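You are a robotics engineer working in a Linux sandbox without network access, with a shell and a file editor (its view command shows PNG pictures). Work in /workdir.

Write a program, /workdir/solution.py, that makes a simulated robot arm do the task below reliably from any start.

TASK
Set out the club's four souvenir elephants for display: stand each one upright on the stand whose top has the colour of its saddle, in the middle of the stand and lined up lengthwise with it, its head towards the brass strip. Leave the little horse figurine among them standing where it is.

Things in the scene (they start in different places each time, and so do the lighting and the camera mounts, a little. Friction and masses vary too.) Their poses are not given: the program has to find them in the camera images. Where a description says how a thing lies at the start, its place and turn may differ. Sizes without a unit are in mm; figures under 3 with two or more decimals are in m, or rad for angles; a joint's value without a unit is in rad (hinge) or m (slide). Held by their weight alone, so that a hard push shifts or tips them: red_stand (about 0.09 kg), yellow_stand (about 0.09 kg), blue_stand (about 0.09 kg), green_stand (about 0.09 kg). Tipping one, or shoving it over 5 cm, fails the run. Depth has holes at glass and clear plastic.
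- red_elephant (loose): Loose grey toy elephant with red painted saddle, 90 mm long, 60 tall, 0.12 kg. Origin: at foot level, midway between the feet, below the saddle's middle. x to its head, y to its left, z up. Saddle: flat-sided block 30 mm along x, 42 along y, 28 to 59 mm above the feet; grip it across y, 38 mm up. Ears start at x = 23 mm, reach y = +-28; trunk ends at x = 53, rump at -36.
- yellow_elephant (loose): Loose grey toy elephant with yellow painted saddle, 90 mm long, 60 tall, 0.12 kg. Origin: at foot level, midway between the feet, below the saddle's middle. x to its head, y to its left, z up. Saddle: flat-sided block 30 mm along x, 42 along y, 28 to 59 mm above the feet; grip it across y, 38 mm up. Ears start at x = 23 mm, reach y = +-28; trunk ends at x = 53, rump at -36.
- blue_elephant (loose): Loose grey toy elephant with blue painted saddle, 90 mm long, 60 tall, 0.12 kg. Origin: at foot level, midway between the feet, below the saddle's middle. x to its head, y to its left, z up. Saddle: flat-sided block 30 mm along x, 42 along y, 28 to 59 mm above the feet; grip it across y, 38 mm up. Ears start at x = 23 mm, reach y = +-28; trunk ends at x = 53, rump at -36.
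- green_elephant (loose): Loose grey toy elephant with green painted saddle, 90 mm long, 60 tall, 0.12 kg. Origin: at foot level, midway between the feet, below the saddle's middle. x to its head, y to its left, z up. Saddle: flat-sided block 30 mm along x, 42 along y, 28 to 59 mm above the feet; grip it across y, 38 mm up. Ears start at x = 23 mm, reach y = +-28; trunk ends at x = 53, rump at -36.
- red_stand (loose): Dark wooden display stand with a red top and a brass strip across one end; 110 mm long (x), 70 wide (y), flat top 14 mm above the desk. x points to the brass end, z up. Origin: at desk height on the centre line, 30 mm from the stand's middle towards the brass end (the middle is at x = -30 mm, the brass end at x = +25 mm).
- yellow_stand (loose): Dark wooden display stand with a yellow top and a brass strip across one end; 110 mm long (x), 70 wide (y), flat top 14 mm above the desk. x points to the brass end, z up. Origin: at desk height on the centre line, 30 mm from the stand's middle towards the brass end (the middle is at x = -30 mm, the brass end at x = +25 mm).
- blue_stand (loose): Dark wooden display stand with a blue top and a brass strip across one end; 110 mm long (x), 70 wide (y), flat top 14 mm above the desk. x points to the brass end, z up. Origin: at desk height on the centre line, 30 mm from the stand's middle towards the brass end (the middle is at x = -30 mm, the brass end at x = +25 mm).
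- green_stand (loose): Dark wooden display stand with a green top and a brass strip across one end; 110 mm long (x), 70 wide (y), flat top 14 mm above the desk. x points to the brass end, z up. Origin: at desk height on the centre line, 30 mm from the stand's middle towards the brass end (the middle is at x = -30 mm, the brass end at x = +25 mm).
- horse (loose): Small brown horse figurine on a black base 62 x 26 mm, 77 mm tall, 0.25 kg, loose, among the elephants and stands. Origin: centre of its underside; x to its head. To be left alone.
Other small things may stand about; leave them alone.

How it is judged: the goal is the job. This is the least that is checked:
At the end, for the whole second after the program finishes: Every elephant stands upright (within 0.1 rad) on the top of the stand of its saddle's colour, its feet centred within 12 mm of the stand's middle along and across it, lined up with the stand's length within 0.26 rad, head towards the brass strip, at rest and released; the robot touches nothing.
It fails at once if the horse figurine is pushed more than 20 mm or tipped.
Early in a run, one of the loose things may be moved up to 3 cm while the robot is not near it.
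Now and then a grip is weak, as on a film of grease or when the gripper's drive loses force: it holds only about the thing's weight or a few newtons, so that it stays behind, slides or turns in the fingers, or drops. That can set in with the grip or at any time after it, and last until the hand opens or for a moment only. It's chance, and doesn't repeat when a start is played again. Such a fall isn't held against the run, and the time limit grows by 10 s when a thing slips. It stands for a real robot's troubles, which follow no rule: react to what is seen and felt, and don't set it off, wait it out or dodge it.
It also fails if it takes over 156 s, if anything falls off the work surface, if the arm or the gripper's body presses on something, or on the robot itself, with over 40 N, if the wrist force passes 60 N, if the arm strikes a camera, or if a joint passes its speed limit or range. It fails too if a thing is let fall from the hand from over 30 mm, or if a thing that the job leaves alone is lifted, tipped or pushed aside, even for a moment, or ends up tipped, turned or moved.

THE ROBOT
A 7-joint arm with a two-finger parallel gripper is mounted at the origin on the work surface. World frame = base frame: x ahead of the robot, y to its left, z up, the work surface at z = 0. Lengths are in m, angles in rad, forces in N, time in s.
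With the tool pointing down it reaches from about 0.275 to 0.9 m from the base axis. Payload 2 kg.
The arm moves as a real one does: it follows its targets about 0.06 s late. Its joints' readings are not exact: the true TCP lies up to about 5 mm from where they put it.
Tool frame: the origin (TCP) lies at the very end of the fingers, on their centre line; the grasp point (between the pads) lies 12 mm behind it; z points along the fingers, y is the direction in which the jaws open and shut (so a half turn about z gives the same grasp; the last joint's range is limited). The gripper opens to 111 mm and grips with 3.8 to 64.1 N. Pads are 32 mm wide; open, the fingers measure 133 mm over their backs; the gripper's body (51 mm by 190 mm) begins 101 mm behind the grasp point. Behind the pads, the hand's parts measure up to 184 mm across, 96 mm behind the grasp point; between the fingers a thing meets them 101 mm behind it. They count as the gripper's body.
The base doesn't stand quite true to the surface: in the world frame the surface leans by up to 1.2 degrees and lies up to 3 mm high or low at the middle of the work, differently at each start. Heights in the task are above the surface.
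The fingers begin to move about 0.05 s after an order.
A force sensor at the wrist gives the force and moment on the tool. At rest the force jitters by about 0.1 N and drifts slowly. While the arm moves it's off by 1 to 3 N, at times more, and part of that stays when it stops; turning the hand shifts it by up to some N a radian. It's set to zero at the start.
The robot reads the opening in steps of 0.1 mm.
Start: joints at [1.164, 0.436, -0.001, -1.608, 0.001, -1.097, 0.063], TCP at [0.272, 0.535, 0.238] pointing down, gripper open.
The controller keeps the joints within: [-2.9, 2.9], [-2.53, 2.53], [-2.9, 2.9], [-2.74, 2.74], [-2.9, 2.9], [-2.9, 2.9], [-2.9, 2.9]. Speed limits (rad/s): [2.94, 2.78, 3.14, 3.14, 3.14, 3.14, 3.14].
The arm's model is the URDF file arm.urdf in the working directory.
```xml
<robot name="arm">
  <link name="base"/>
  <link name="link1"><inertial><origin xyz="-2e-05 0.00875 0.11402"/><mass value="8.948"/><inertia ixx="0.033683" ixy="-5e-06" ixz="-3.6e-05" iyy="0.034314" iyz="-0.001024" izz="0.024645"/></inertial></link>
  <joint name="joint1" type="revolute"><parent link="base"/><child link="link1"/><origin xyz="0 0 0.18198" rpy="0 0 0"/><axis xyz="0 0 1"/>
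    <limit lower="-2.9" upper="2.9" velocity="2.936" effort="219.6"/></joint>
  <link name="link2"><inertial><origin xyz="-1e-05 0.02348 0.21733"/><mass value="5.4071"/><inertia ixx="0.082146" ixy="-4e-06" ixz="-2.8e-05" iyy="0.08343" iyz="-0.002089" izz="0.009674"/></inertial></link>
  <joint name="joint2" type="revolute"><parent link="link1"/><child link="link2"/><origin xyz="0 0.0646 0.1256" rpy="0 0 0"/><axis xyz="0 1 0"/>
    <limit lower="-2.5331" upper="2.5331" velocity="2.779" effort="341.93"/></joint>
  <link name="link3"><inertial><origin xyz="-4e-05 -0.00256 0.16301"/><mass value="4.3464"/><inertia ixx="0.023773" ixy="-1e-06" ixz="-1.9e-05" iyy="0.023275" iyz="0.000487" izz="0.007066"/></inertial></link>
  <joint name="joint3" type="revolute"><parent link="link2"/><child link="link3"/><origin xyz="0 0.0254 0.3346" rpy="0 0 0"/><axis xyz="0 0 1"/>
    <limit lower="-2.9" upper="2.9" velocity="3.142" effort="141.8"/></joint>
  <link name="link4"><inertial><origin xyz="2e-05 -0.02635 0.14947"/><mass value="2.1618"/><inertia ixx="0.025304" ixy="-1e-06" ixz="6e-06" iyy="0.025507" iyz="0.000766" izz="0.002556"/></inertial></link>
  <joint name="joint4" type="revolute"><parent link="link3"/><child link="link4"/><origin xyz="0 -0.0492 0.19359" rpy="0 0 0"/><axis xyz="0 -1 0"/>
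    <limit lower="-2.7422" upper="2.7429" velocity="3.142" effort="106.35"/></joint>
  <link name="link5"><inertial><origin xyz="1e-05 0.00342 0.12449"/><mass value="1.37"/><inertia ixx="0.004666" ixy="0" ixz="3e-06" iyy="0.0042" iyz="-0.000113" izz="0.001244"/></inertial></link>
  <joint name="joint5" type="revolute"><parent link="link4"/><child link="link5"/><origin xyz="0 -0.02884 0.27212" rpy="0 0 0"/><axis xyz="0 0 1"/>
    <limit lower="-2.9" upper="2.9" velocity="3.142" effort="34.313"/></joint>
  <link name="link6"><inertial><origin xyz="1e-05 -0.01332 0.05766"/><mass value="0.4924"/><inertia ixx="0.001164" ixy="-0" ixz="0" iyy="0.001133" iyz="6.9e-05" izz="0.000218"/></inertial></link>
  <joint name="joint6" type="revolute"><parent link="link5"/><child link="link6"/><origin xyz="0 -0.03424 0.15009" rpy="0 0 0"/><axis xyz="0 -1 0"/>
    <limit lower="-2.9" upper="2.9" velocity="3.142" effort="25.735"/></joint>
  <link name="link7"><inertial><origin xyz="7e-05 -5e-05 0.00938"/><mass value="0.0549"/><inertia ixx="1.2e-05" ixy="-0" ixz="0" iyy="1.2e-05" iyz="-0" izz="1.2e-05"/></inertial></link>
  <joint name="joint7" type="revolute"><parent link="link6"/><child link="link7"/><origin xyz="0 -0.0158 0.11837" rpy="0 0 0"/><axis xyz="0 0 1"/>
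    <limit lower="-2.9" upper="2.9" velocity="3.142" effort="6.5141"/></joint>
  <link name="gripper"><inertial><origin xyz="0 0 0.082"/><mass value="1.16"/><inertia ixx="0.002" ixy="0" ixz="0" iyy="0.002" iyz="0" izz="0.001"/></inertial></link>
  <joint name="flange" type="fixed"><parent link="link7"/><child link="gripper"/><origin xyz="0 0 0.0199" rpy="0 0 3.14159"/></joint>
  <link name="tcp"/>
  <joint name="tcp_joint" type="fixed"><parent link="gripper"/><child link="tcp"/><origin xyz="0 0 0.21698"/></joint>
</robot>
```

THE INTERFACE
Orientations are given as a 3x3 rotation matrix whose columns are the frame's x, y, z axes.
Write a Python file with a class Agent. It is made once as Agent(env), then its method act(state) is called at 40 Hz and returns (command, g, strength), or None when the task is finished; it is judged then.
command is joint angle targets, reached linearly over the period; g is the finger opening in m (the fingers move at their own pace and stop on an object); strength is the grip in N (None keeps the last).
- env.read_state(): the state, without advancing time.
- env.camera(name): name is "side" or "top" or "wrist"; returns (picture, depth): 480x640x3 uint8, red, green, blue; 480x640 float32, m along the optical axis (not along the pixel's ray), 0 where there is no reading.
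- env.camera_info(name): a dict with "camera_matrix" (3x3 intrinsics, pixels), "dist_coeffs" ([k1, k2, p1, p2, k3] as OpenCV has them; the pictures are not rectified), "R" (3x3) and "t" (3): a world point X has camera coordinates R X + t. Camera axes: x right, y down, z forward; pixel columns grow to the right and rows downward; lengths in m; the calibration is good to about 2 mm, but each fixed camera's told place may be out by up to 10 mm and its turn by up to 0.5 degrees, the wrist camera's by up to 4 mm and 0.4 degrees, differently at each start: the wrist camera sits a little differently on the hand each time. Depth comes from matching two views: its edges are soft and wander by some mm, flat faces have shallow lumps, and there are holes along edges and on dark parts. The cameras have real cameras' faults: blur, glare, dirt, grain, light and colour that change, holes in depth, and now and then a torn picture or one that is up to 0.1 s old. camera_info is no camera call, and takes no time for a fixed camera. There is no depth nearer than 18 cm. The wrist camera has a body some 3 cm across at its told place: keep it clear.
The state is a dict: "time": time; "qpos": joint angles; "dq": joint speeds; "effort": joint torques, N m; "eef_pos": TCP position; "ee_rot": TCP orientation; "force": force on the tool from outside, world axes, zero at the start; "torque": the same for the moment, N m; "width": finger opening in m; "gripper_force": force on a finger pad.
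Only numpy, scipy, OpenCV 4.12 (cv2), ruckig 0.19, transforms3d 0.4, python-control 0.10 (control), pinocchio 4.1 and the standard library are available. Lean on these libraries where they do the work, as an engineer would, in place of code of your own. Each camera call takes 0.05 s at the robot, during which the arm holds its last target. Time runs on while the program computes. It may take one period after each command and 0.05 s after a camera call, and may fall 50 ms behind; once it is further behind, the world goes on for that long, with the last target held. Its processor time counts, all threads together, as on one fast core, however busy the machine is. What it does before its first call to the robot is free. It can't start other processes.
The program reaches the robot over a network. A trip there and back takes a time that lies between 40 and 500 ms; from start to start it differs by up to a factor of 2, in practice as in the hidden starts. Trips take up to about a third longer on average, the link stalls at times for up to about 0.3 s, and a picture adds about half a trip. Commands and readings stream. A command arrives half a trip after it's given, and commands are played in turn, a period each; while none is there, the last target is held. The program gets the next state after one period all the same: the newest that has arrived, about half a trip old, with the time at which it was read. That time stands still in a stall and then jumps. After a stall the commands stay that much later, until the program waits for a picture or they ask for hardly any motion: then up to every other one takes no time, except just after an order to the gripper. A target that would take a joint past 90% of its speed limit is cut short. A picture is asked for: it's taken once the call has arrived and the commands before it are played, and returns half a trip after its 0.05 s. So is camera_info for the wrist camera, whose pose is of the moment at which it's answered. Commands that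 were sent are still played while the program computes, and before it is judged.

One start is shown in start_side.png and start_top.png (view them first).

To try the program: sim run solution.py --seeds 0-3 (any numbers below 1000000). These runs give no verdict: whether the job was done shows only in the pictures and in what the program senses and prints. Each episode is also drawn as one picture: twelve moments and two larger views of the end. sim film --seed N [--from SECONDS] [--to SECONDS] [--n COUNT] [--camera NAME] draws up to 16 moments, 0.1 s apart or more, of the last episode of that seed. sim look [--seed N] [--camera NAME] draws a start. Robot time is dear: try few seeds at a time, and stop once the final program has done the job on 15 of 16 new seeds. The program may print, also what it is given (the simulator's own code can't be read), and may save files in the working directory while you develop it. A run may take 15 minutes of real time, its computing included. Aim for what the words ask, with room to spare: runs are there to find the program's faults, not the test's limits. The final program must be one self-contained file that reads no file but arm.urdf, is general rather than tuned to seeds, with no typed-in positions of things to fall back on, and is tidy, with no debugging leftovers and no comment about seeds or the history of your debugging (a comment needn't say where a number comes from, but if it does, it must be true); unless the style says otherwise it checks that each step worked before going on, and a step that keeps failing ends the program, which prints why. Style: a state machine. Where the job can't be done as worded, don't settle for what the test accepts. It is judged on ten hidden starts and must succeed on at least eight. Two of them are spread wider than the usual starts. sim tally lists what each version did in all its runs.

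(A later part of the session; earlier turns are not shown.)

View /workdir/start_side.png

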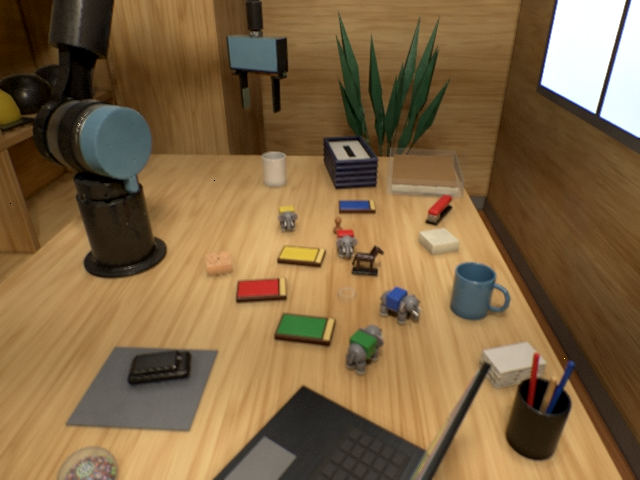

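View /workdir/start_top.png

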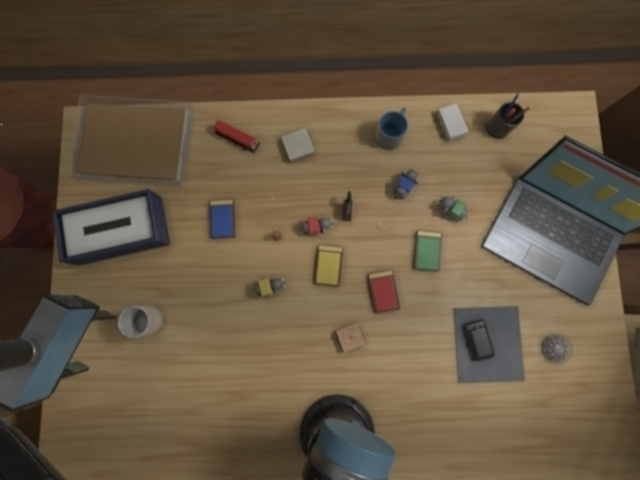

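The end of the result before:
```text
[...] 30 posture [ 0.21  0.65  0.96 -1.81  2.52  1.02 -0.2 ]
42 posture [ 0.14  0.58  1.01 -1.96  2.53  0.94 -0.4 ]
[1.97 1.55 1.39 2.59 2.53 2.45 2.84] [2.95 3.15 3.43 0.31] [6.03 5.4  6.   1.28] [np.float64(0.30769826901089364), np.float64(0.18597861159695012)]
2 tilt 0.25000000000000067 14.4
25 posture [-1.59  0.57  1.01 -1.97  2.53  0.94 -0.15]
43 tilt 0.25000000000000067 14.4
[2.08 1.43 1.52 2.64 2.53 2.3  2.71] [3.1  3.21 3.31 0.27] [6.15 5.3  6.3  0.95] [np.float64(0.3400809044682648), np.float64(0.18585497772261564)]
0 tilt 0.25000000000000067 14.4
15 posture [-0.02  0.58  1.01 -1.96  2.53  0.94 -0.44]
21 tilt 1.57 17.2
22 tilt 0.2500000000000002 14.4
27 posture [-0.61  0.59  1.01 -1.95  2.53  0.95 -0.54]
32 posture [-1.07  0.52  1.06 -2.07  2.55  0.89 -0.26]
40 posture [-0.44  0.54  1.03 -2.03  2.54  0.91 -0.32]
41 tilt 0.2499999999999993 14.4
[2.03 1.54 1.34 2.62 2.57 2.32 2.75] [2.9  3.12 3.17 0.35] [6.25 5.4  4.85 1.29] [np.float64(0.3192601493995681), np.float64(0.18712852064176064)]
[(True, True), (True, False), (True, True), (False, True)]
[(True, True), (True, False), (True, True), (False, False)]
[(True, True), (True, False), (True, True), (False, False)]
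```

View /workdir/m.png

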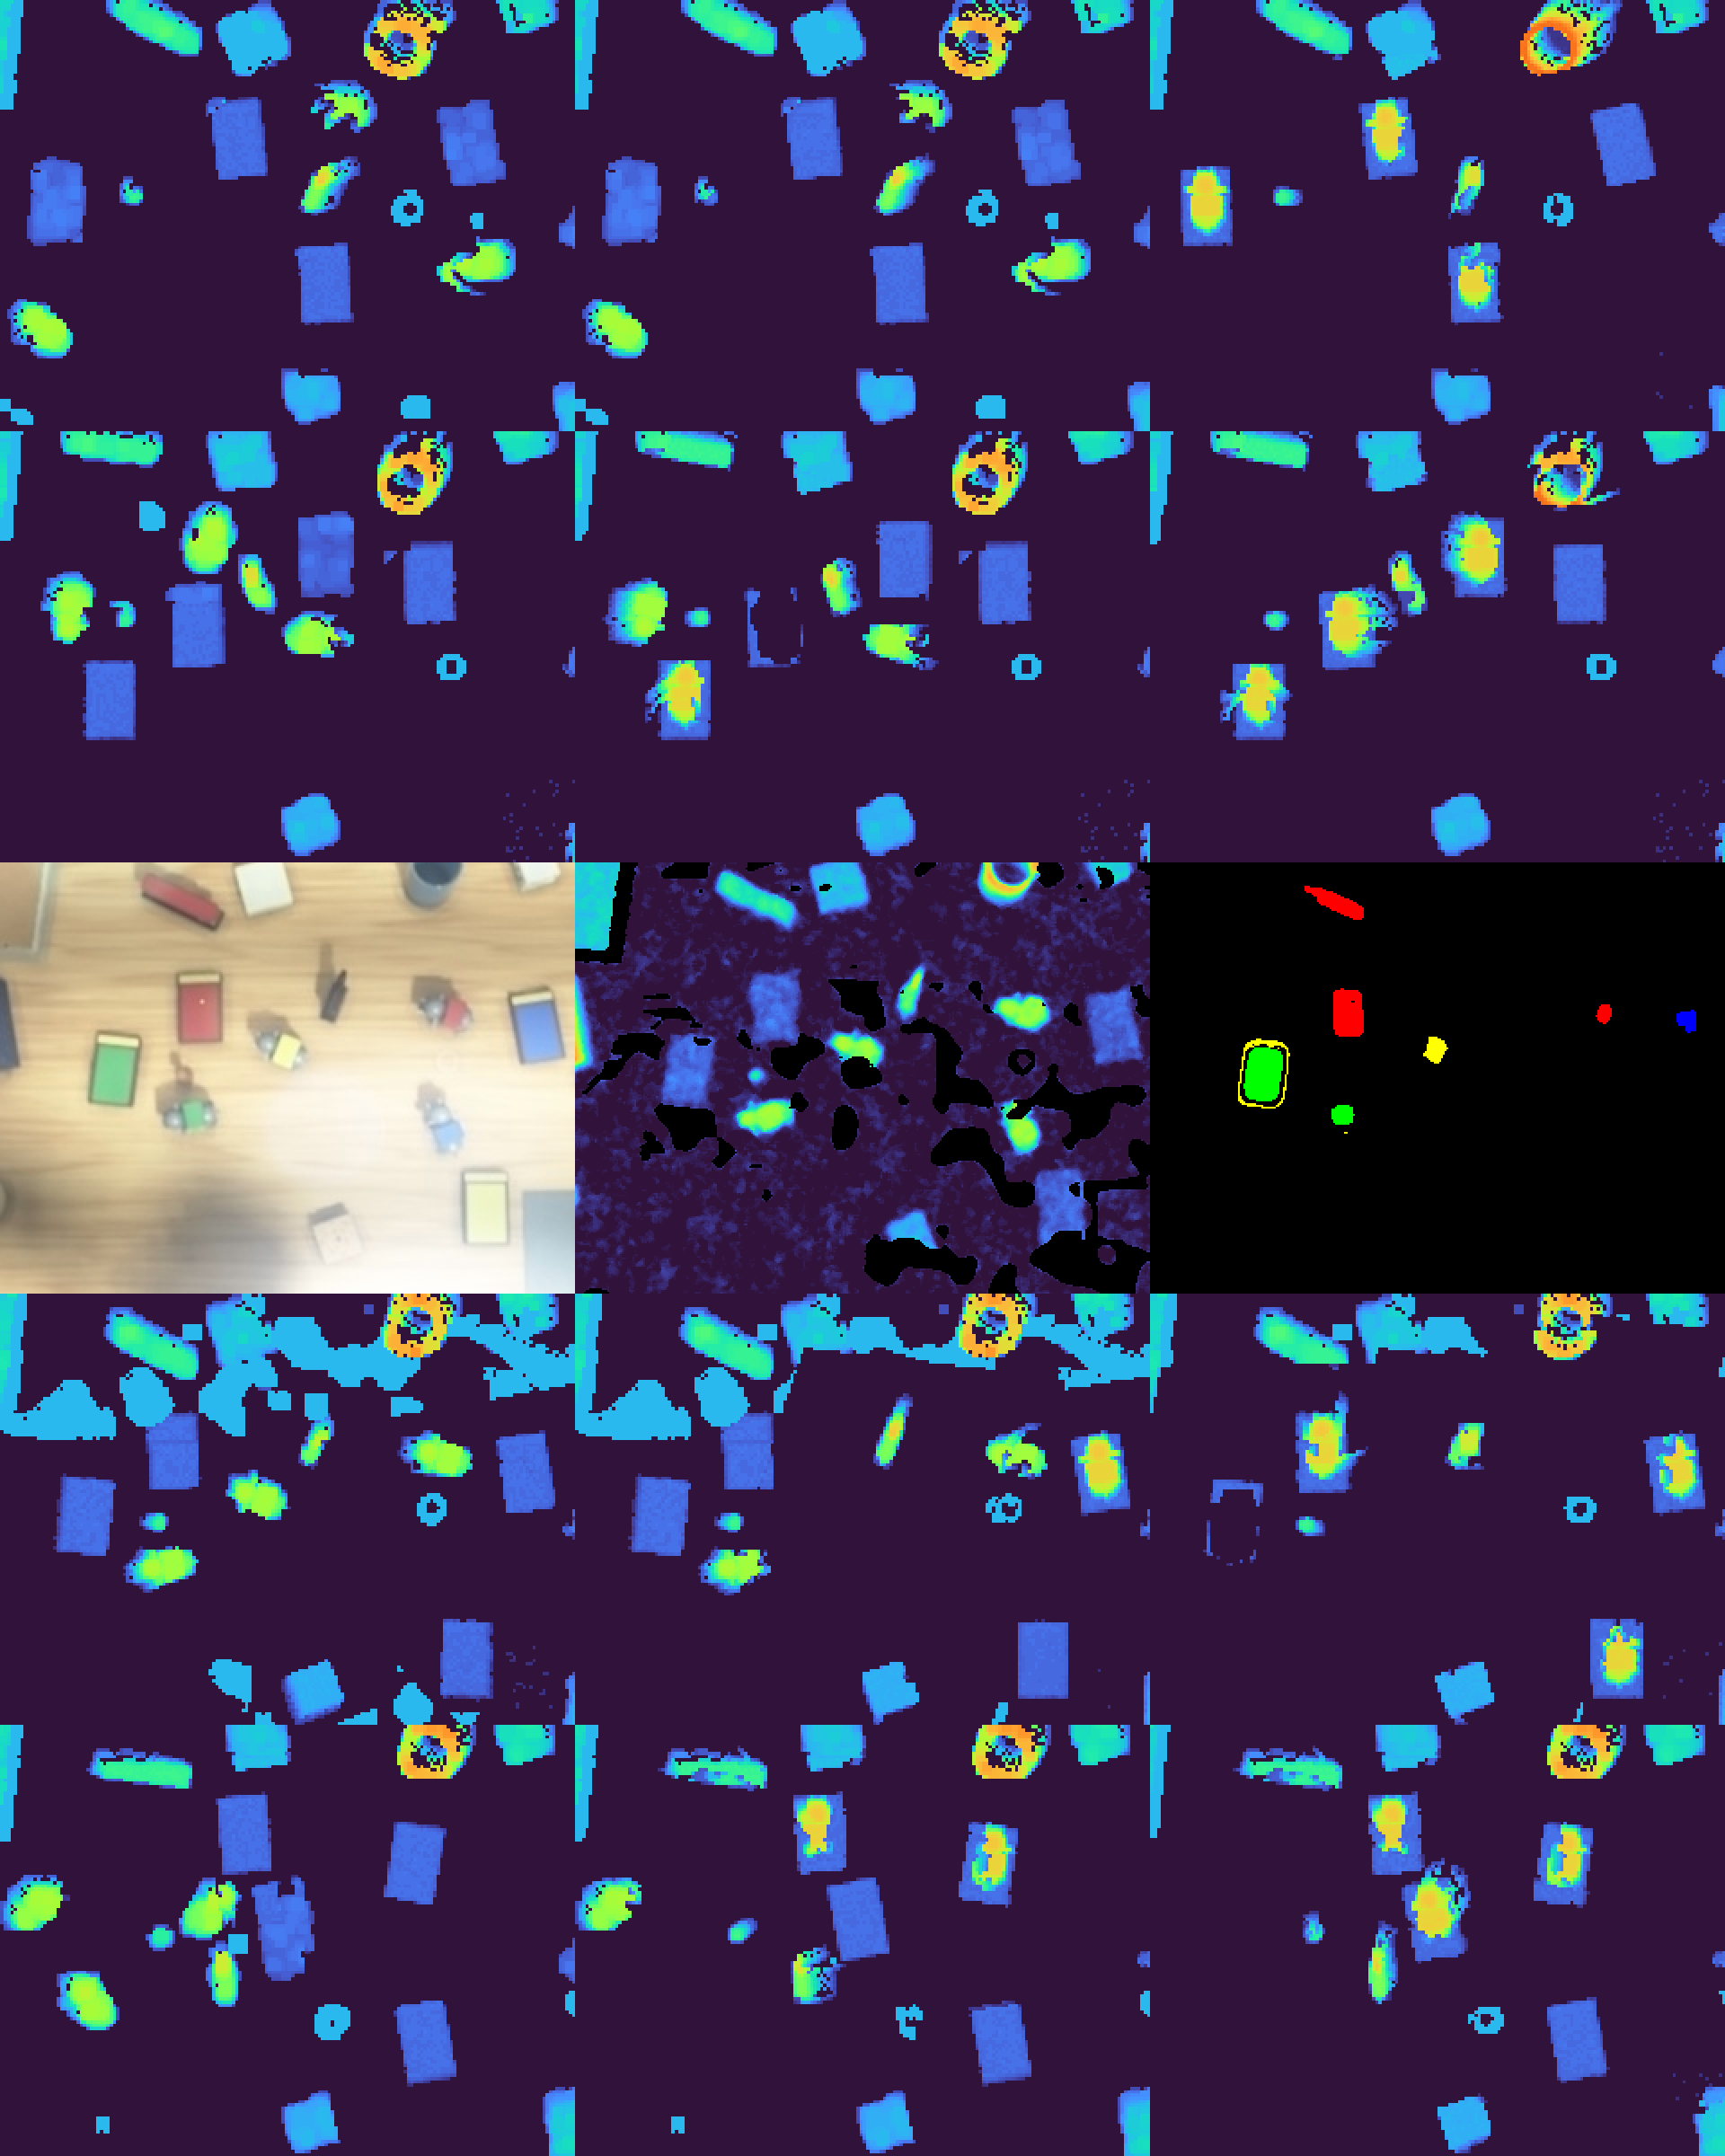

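```bash
cd /workdir && ls && sed -n 1,480p solution.py
```

```bash
cd /workdir && sed -n 480,900p solution.py
```

```bash
cd /workdir && sed -n 900,1400p solution.py; cat lib.py ed.py devtail.py
```

```text
a.txt
an.py
an2.py
an3.py
arm.urdf
b.txt
d0.png
d1.png
data
data2
dev.py
dev2.py
devtail.py
ed.py
eleph.npy
h0.png
h1.png
k1.txt
k2.txt
k3.txt
k4.txt
kin.py
kin2.py
lib.py
logs
m.png
m0.png
m1.png
off1.py
pics
probe.py
probe2.py
recon.py
solution.py
start_side.png
start_top.png
tail_slip.py
tail_topple.py
viz.py
"""Stand four toy elephants on the display stands of their colours.

The top camera finds the elephants and stands roughly; the wrist camera measures each of them
just before it is needed, the elephant again while it is held, and the result afterwards.

The states, in the order of an untroubled run:

    survey -> choose -> find_stand -> find_elephant -> approach -> take -> check_hold -> carry
           -> align -> set_down -> let_go -> find_elephant (accepts it) -> choose ... -> inspect

An elephant that slips is put down (put_aside, lower_blind) and gripped anew, one that falls is
looked for (dropped, search), and one that lies on its side is taken by trunk and rump and stood
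on the desk first. A step that keeps failing ends the program, which prints why.

Units are m, rad, N and s. Poses are 4x4 matrices in the desk frame: the base frame, tilted and
raised so that z = 0 is the desk. A "waypoint" is a tool pose as (x, y, z, tilt x, tilt y, yaw).
"""
import itertools
import os
from collections import Counter
from dataclasses import dataclass
from types import GeneratorType

import cv2
import numpy as np
import pinocchio as pin
import ruckig
from scipy import ndimage, optimize
from scipy.spatial.transform import Rotation

PERIOD = 0.025
TIME_LIMIT = 156.0
COLOURS = ("red", "yellow", "green", "blue")

STAND_HALF = np.array([0.055, 0.035])
STAND_TOP = 0.014
SADDLE_CENTRE = np.array([0.0, 0.0, 0.0435])
SADDLE_HALF = np.array([0.015, 0.021, 0.0155])
TRUNK_TO_RUMP, FEET_TO_SADDLE = 0.082, 0.059
LENGTH_GRIP_POINT = np.array([0.011, 0.0, 0.029])  # midway between trunk and rump
# (roll, pitch) in which an elephant may be let go: upright, about to rock upright, on its side
RELEASE_ATTITUDES = [(0, 0), (0.25, 0), (-0.25, 0), (0, 0.35), (0, -0.35), (1.57, 0), (-1.57, 0)]

FULL_OPENING = 0.111
LOOK_OPENING = 0.066
FINGER_THICKNESS = 0.011
PAD_HALF_WIDTH = 0.016
PAD_DEPTH = 0.012  # of the grasp point behind the TCP
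GRIP_HEIGHT = 0.042  # leaves most of the held elephant within the wrist camera's depth range
CARRY_STRENGTH = 16.0
TOUCH_STRENGTH = 9.0  # the pads slide before the set-down force gets large

LOOK_HEIGHT, OVERVIEW_HEIGHT = 0.11, 0.26
LOOK_SETBACK = 0.05  # keeps the fingers out of the way in the picture
CARRY_HEIGHT = 0.042  # an elephant that slides out leaves the fingers just above the desk
HOVER_HEIGHT = 0.032
TRAVEL_SPEED, CARRY_SPEED, APPROACH_SPEED, LOWER_SPEED, CREEP_SPEED = 0.35, 0.13, 0.09, 0.05, 0.008
JOINT_SPEEDS = np.array([0.8, 0.8, 0.8, 0.9, 1.3, 1.3, 1.7])

GOOD_CLEARANCE = 0.006
LEAST_CLEARANCE = 0.0015
PLACE_TOLERANCE, TURN_TOLERANCE, TILT_TOLERANCE = 0.005, 0.12, 0.08
TRUSTED_FIT = 0.45
MOST_TRIES = {"stand": 3, "search": 4, "grip": 9, "reach": 3, "carry": 10, "blocked": 3}


class Failure(Exception):
    """The job cannot go on."""


class Unreachable(Exception):
    """A path leaves the arm's working range."""


# ---------------------------------------------------------------------------------- geometry

def make_pose(position=(0, 0, 0), turn=(0, 0, 0)):
    pose = np.eye(4)
    pose[:3, :3] = Rotation.from_rotvec(turn).as_matrix()
    pose[:3, 3] = position
    return pose


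def to_parent(pose, points):
    return points @ pose[:3, :3].T + pose[:3, 3]


def to_local(pose, points):
    return (points - pose[:3, 3]) @ pose[:3, :3]


def relative(frame, pose):
    return np.linalg.solve(frame, pose)


def wrap(angle):
    return (angle + np.pi) % (2 * np.pi) - np.pi


def heading(pose):
    return np.arctan2(pose[1, 0], pose[0, 0])


def tilt(pose):
    return np.arccos(np.clip(pose[2, 2], -1, 1))


def is_upright(pose):
    return tilt(pose) < TILT_TOLERANCE


def upright(pose, height):
    return make_pose((*pose[:2, 3], height), (0, 0, heading(pose)))


def difference(a, b):
    """Distance and angle between two poses."""
    change = relative(a, b)
    return np.linalg.norm(change[:3, 3]), np.linalg.norm(pin.log3(change[:3, :3]))


POINT_DOWN = make_pose(turn=(np.pi, 0, 0))


def waypoint_pose(waypoint):
    lean = make_pose(waypoint[:3], (waypoint[3], waypoint[4], 0))
    return lean @ make_pose(turn=(0, 0, waypoint[5])) @ POINT_DOWN


def pose_waypoint(pose, near_yaw):
    """The waypoint of a tool pose, with the yaw wound to lie closest to near_yaw."""
    lean = Rotation.align_vectors([pose[:3, 2].copy()], [[0, 0, -1]])[0].as_rotvec()
    yaw = heading(relative(make_pose(turn=lean), pose))
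    return np.r_[pose[:3, 3], lean[:2], near_yaw + wrap(yaw - near_yaw)]


def smooth_path(corners, step=0.003):
    """Closely spaced waypoints along a polyline, with its corners rounded."""
    corners = np.array(corners)
    spans = np.linalg.norm(np.diff(corners, axis=0) * [1, 1, 1, 0.15, 0.15, 0.08], axis=1)
    along = np.r_[0, np.cumsum(spans + 1e-9)]
    samples = np.linspace(0, along[-1], int(along[-1] / step) + 3)
    path = np.column_stack([np.interp(samples, along, column) for column in corners.T])
    padded = np.pad(path, ((16, 16), (0, 0)), mode="reflect", reflect_type="odd")
    return ndimage.gaussian_filter1d(padded, 3.5, axis=0)[16:-16]


def box_distance(points, centre, half):
    """Signed distance to a box or rectangle."""
    beyond = np.abs(points - centre) - half
    return np.linalg.norm(np.maximum(beyond, 0), axis=-1) + np.minimum(beyond.max(axis=-1), 0)


def capsule_distance(points, start, end, radius):
    axis = np.subtract(end, start)
    share = np.clip((points - start) @ axis / max(axis @ axis, 1e-12), 0, 1)
    return np.linalg.norm(points - start - share[..., None] * axis, axis=-1) - radius


def box_corners(centre, half):
    return centre + np.array(list(itertools.product((-1, 1), repeat=3))) * half


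def hand_boxes(opening, inner):
    """The hand as (centre, half size) boxes in the tool frame. The first two are the fingers,
    swept between the two openings; then come the body, the camera and the wrist."""
    near, far = inner / 2, opening / 2 + FINGER_THICKNESS
    boxes = [((0, side * (near + far) / 2, -0.054), (PAD_HALF_WIDTH, (far - near) / 2, 0.054))
             for side in (-1, 1)]
    boxes += [((0, 0, -0.164), (0.027, 0.096, 0.056)),
              ((0.06, -0.0125, -0.202), (0.04, 0.025, 0.024)),
              ((0, 0, -0.32), (0.055, 0.055, 0.1))]
    return np.array(boxes)


def hand_clearance(tool, opening, inner, obstacles):
    """The least distance from the hand to the desk and to the obstacle points."""
    boxes = hand_boxes(opening, inner)
    local = to_local(tool, obstacles)
    desk = min(to_parent(tool, box_corners(*box))[:, 2].min() for box in boxes)
    return min(box_distance(local, *box).min(initial=desk) for box in boxes)


def hand_probes(opening):
    """Points spread over the hand's undersides, for keeping it above the height map."""
    probes = []
    for centre, half in hand_boxes(opening, opening):
        across = [np.linspace(-h, h, int(np.ceil(2 * h / 0.035)) + 1) for h in half[:2]]
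        probes += [centre + (x, y, half[2]) for x, y in itertools.product(*across)]
    return np.array(probes)


def thin_out(points, count):
    return points[::max(1, len(points) // count)]


# --------------------------------------------------------------------------------------- arm

class Arm:
    """Kinematics in the base frame. The spare joint keeps the others off their limits."""

    LIMITS = np.array([2.8, 2.4, 2.8, 2.68, 2.8, 2.6, 2.86])
    COMFORT = np.array([2.5, 2.1, 2.5, 2.5, 2.4, 2.3, 2.5])
    POSTURE_WEIGHTS = np.array([0, 0, 1.0, 0, 0.15, 0, 0])

    def __init__(self):
        beside = os.path.join(os.path.dirname(os.path.abspath(__file__)), "arm.urdf")
        self.model = pin.buildModelFromUrdf(beside if os.path.exists(beside) else "arm.urdf")
        self.data = self.model.createData()
        self.tcp = self.model.getFrameId("tcp")

    def tool(self, joints):
        pin.framesForwardKinematics(self.model, self.data, joints)
        return self.data.oMf[self.tcp].homogeneous.copy()

    def error(self, joints, target):
        now = self.tool(joints)
        return np.r_[target[:3, 3] - now[:3, 3], pin.log3(target[:3, :3] @ now[:3, :3].T)]

    def step(self, joints, target, swing):
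        """The next joints along a path; the elbow may swing by up to `swing` on the way."""
        for iteration in range(12):
            error = self.error(joints, target)
            if iteration and np.abs(error).max() < 2e-5:
                break
            left, gains, right = np.linalg.svd(pin.computeFrameJacobian(
                self.model, self.data, joints, self.tcp, pin.LOCAL_WORLD_ALIGNED))
            joints = joints + (error @ left * gains / (gains ** 2 + 1e-5)) @ right[:6]
            if iteration == 0:
                excess = joints - np.clip(joints, -self.COMFORT, self.COMFORT)
                slope = self.POSTURE_WEIGHTS * joints + 10 * excess
                curvature = self.POSTURE_WEIGHTS + 10 * (excess != 0) + 0.02
                spare = right[6]
                joints += spare * np.clip(-(spare @ slope) / (spare ** 2 @ curvature), -swing, swing)
        else:
            raise Unreachable("a pose is out of reach")
        if np.any(np.abs(joints) > self.LIMITS):
            raise Unreachable("a joint would come too near its limit")
        if np.hypot(*self.data.oMi[6].translation[:2]) < 0.24:
            raise Unreachable("the wrist would come too near the base")
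        return joints

    def trace(self, joints, targets):
        """Joint angles along a path of tool poses that starts at the given joints."""
        path = [joints]
        for before, target in zip(targets, targets[1:]):
            distance, angle = difference(before, target)
            path.append(self.step(path[-1], target, 8 * distance + 2.5 * angle))
        return np.array(path)


# -------------------------------------------------------------------------------- perception

def pixel_rays(info):
    pixels = np.dstack(np.meshgrid(np.arange(640.0), np.arange(480.0))).reshape(-1, 1, 2)
    flat = cv2.undistortPoints(pixels, np.array(info["camera_matrix"]), np.array(info["dist_coeffs"]))
    return np.dstack([flat.reshape(480, 640, 2), np.ones((480, 640))]).astype(np.float32)


def grow(mask, pixels):
    return cv2.dilate(mask.astype(np.uint8), np.ones((2 * pixels + 1,) * 2, np.uint8)) > 0


def without_specks(mask, size=3):
    return cv2.morphologyEx(mask.astype(np.uint8), cv2.MORPH_OPEN, np.ones((size, size), np.uint8)) > 0


class Camera:
    """A camera's optics, and its pose on what carries it (the base or the tool)."""

    def __init__(self, info, carrier):
        self.matrix = np.array(info["camera_matrix"], float)
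        self.distortion = np.array(info["dist_coeffs"], float)
        self.rays = pixel_rays(info)
        seen_from = np.eye(4)
        seen_from[:3, :3], seen_from[:3, 3] = info["R"], info["t"]
        self.mount = np.linalg.inv(seen_from @ carrier)

    def pixels(self, points):
        """(row, column) of points in camera coordinates, clipped to the picture."""
        flat = np.clip(points / np.maximum(points[:, 2:], 0.01), -1.2, 1.2)
        found = cv2.projectPoints(flat, np.zeros(3), np.zeros(3), self.matrix, self.distortion)[0]
        column, row = np.clip(found[:, 0].round(), 0, (639, 479)).astype(int).T
        return row, column

    def mount_error(self, picture, depth, opening):
        """How far off the wrist camera sees the open fingers (tool frame), or None."""
        points = to_parent(self.mount, self.rays * depth[..., None])
        faces, fronts, ends = [], [], []
        for side in (-1, 1):
            x, y, z = points[depth > 0].T
            finger = (np.abs(side * y - opening / 2 - 0.003) < 0.015) & (z > -0.03) & (z < -0.012)
            pad = finger & (np.abs(x) < 0.008)
            if pad.sum() < 40:
                return None
            faces.append(np.median(y[pad]))
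            front = finger & (x > 0.008) & (np.abs(side * (y - faces[-1]) - 0.006) < 0.003)
            if front.sum() < 15:
                return None
            fronts.append(np.median(x[front]))
            along = np.linspace(-0.009, 0.009, 37)
            line = np.column_stack([np.full(37, fronts[-1]), np.full(37, faces[-1] + side * 0.007), along])
            brightness = picture[self.pixels(to_local(self.mount, line))].sum(axis=1).astype(float)
            ends.append(along[np.argmax(ndimage.gaussian_filter1d(brightness, 3, order=1))])
        error = np.array([np.mean(fronts) - PAD_HALF_WIDTH, np.mean(faces), min(ends, key=abs)])
        plausible = abs(faces[1] - faces[0] - opening) < 0.003 and np.abs(error).max() < 0.009
        return error if plausible else None


def fit_desk(points, guess):
    """The desk frame (in the base frame) from base-frame points, most of them on the desk."""
    desk = guess
    for band in (0.025, 0.008, 0.004, 0.002, 0.002):
        heights = to_local(desk, points)[:, 2]
        low = heights[np.abs(heights) < 0.025]
        if len(low) < 300:
            return None
        on_desk = points[np.abs(heights - np.percentile(low, 40)) < band]
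        a, b, c = np.linalg.lstsq(np.c_[on_desk[:, :2], np.ones(len(on_desk))], on_desk[:, 2], rcond=None)[0]
        desk = make_pose((0, 0, c), (b, -a, 0))
    return desk


class View:
    """One picture as coloured points in the desk frame, without the robot's own parts."""

    def __init__(self, camera, picture, depth, eye, tool, opening, desk, on_wrist):
        """eye and tool are poses in the base frame; desk is the desk frame as known so far."""
        self.camera, self.on_wrist = camera, on_wrist
        smooth = cv2.medianBlur(depth, 3)
        self.depth = np.where(depth > 0, depth, smooth) if on_wrist else smooth
        valid = self.depth > 0
        local = camera.rays * self.depth[..., None]
        sample = to_parent(eye, local[::5, ::5][valid[::5, ::5]])
        self.desk = fit_desk(sample[HeightMap.covers(sample)], desk)
        if self.desk is None:
            self.desk = desk
        self.eye, self.tool = relative(self.desk, eye), relative(self.desk, tool)
        self.points = to_parent(self.eye.astype(np.float32), local)
        self.height = self.points[..., 2]
        self.free = ~(self.hand_mask(opening) if on_wrist else self.arm_mask(valid))
        self.valid = valid & self.free
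        self.holes = without_specks(~valid, 5 if on_wrist else 3) & self.free

        wood = (self.valid & (np.abs(self.height) < 0.003))[::5, ::5]
        balance = (0.78, 0.61, 0.41) / np.median(picture[::5, ::5][wood], axis=0) if wood.any() else 1 / 255
        self.rgb = cv2.blur((picture * balance).astype(np.float32), (3, 3))
        hue, saturation, value = cv2.split(cv2.cvtColor(self.rgb, cv2.COLOR_RGB2HSV))
        self.painted = {
            "red": ((hue < 13) | (hue > 340)) & (saturation > 0.45) & (value > 0.3),
            "yellow": (hue < 70) & ((hue > 33) & (saturation > 0.56) | (hue > 42) & (saturation > 0.4)),
            "green": (hue > 80) & (hue < 165) & (saturation > 0.22),
            "blue": (hue > 200) & (hue < 260) & (saturation > 0.25)}

    def pixels(self, points):
        return self.camera.pixels(to_local(self.eye, points))

    def hand_mask(self, opening):
        mask = np.zeros(self.depth.shape, np.uint8)
        boxes = hand_boxes(opening, opening)
        for box in boxes[:2]:
            row, column = self.pixels(to_parent(self.tool, box_corners(*box)))
            cv2.fillConvexPoly(mask, cv2.convexHull(np.c_[column, row].astype(np.int32)), 1)
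        body_edge = boxes[2, 0] + boxes[2, 1] * (1, 0, 1)
        mask[self.pixels(to_parent(self.tool, body_edge[None]))[0][0]:] = 1
        return grow(mask, 6)

    def arm_mask(self, valid):
        near_hand = np.linalg.norm(self.points[..., :2] - self.tool[:2, 3], axis=-1) < 0.12
        arm = (self.height > 0.25) | near_hand & (self.height > self.tool[2, 3] - 0.02)
        return grow(without_specks(arm & valid), 22)

    def outline(self, points):
        """The pixels that a body with these surface points covers, and its blurred rim."""
        mask = np.zeros(self.depth.shape, np.uint8)
        mask[self.pixels(points)] = 1
        return grow(mask, 5 if self.on_wrist else 2)

    def patches(self, colour, lowest, highest, least_area, near):
        """Point sets of one paint within a range of heights, the nearest to `near` first."""
        mask = self.painted[colour] & self.valid & (self.height > lowest) & (self.height < highest)
        labels, _ = ndimage.label(without_specks(mask))
        found = []
        for index, window in enumerate(ndimage.find_objects(labels), 1):
            inside = labels[window] == index
            points = self.points[window][inside].astype(float)
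            area = np.sum((self.depth[window][inside] / self.camera.matrix[0, 0]) ** 2)
            if area > least_area and np.hypot(*points[:, :2].T).max() < 0.9:
                found.append(points)
        if near is None:
            return sorted(found, key=len, reverse=True)
        return sorted(found, key=lambda points: np.linalg.norm(points[:, :2].mean(axis=0) - near[:2, 3]))

    def obstacles(self, centre, leave_out=None):
        """What stands on the desk around a place, as points."""
        mask = without_specks(self.valid & (self.height > 0.005))
        if leave_out is not None:
            mask &= ~self.outline(leave_out)
        points = self.points[mask].astype(float)
        points = points[np.linalg.norm(points[:, :2] - centre[:2], axis=1) < 0.15]
        cells = np.floor(points / 0.002).astype(np.int64) @ (1, 2 ** 12, 2 ** 24)
        return points[np.unique(cells, return_index=True)[1]]

    def clear_things(self, height):
        """Points of a given height over the holes in the depth, where glass may be standing."""
        rays = self.camera.rays[self.holes] @ self.eye[:3, :3].T
        points = self.eye[:3, 3] + rays * ((height / 3 - self.eye[2, 3]) / rays[:, 2:])
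        points[:, 2] = height
        return points


class ElephantShape:
    """The elephant as a signed distance field, and the fitting of it to a view."""

    CORNER, STEP, CELLS = np.array([-0.06, -0.051, -0.021]), 0.0015, np.array([93, 69, 71])
    ANY_MOTION = np.ones(6)
    STANDING_MOTION = np.array([1, 1, 1, 0, 0, 1.0])
    HELD_MOTION = np.array([1, 1, 1, 0, 1, 0.0])

    def __init__(self):
        grid = self.CORNER + self.STEP * np.moveaxis(np.indices(self.CELLS), 0, -1)
        mm = grid.reshape(-1, 3) * 1000
        mm[:, 1] = np.abs(mm[:, 1])
        saddle = box_distance(mm, SADDLE_CENTRE * 1000, SADDLE_HALF * 1000 - 2) - 2
        leg = np.c_[np.hypot(np.abs(mm[:, 0]) - 20, mm[:, 1] - 10), mm[:, 2]]
        ear = np.c_[mm[:, 0], np.hypot(mm[:, 1] - 16.5, mm[:, 2] - 45)]
        whole = np.min([
            saddle,
            box_distance(leg, (0, 13), (9, 13)),
            box_distance(ear, (25, 0), (2, 11)),
            capsule_distance(mm, (-13, 0, 37.5), (13, 0, 37.5), 17),  # body
            capsule_distance(mm, (31, 0, 46), (31, 0, 46), 16),  # head
            capsule_distance(mm, (41, 0, 42), (47.5, 0, 30), 5.5),  # trunk
            capsule_distance(mm, (48, 0, 30), (47.5, 0, 17), 5),
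            capsule_distance(mm, (42, 7, 37), (50, 8, 33), 2),  # tusks
            capsule_distance(mm, (-28, 0, 44), (-34.5, 0, 30), 1.5)], axis=0)  # tail
        fields = np.array([whole, saddle]).reshape(2, *self.CELLS) / 1000
        slopes = np.stack(np.gradient(fields, self.STEP, axis=(1, 2, 3)), axis=-1)
        self.fields, self.slopes = fields.ravel(), slopes.reshape(-1, 3)
        skin = np.abs(fields[0]) < self.STEP / 2
        self.normals = slopes[0][skin]
        self.surface = grid[skin] - fields[0][skin, None] * self.normals
        self.ears = self.surface[np.abs(self.surface[:, 1]) > SADDLE_HALF[1] + 0.002]
        self.probes = np.array(
            [(x, y, 0) for x in (-0.03, 0, 0.03) for y in (-0.02, 0.02)]
            + [(0.053, 0, 0.015), (0.025, -0.028, 0.035), (0.025, 0.028, 0.035), (0, 0, 0.06)])

    def distance(self, points, on_saddle=0):
        """Distance to the surface (or to the saddle) and its gradient, in the elephant's frame."""
        cell = np.clip(np.rint((points - self.CORNER) / self.STEP), 0, self.CELLS - 1)
        index = (cell @ (self.CELLS[1] * self.CELLS[2], self.CELLS[2], 1)).astype(int)
        index += on_saddle * self.CELLS.prod()
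        slope = self.slopes[index]
        return self.fields[index] + np.sum(slope * (points - self.CORNER - cell * self.STEP), axis=-1), slope

    def refine(self, poses, points, on_saddle, motion, scales):
        """Robust Gauss-Newton fit of many starting poses at once; returns them and the misses."""
        poses = np.array(poses)
        for scale in scales:
            rotations = poses[:, :3, :3]
            misses, slopes = self.distance((points - poses[:, None, :3, 3]) @ rotations, on_saddle)
            slopes = slopes @ rotations.transpose(0, 2, 1)
            centres = poses[:, :3, 3] + rotations @ SADDLE_CENTRE
            rows = np.concatenate([slopes, np.cross(points - centres[:, None], slopes) / 0.03], axis=-1) * motion
            weights = 1 / (1 + (misses / scale) ** 2) ** 2
            weighted = (rows * weights[..., None]).transpose(0, 2, 1)
            steps = np.linalg.solve(weighted @ rows + 0.5 * np.eye(6), weighted @ misses[..., None])[..., 0]
            poses[:, :3, :3] = Rotation.from_rotvec(steps[:, 3:] / 0.03).as_matrix() @ rotations
            poses[:, :3, 3] = centres + steps[:, :3] - poses[:, :3, :3] @ SADDLE_CENTRE
        return poses, misses

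    def contradiction(self, view, pose, colour):
        """How much of the shape is seen through, lies in the desk, or lacks the saddle's paint."""
        model = self.surface[::7]
        surface = to_parent(pose, model)
        facing = np.sum((self.normals[::7] @ pose[:3, :3].T) * (view.eye[:3, 3] - surface), axis=1) > 0
        pixels = view.pixels(surface)
        behind = view.depth[pixels] - to_local(view.eye, surface)[:, 2]
        seen = facing & view.valid[pixels]
        saddle = seen & (np.abs(behind) < 0.004) & (np.abs(model[:, 0]) < 0.012) & (model[:, 2] > 0.03)
```

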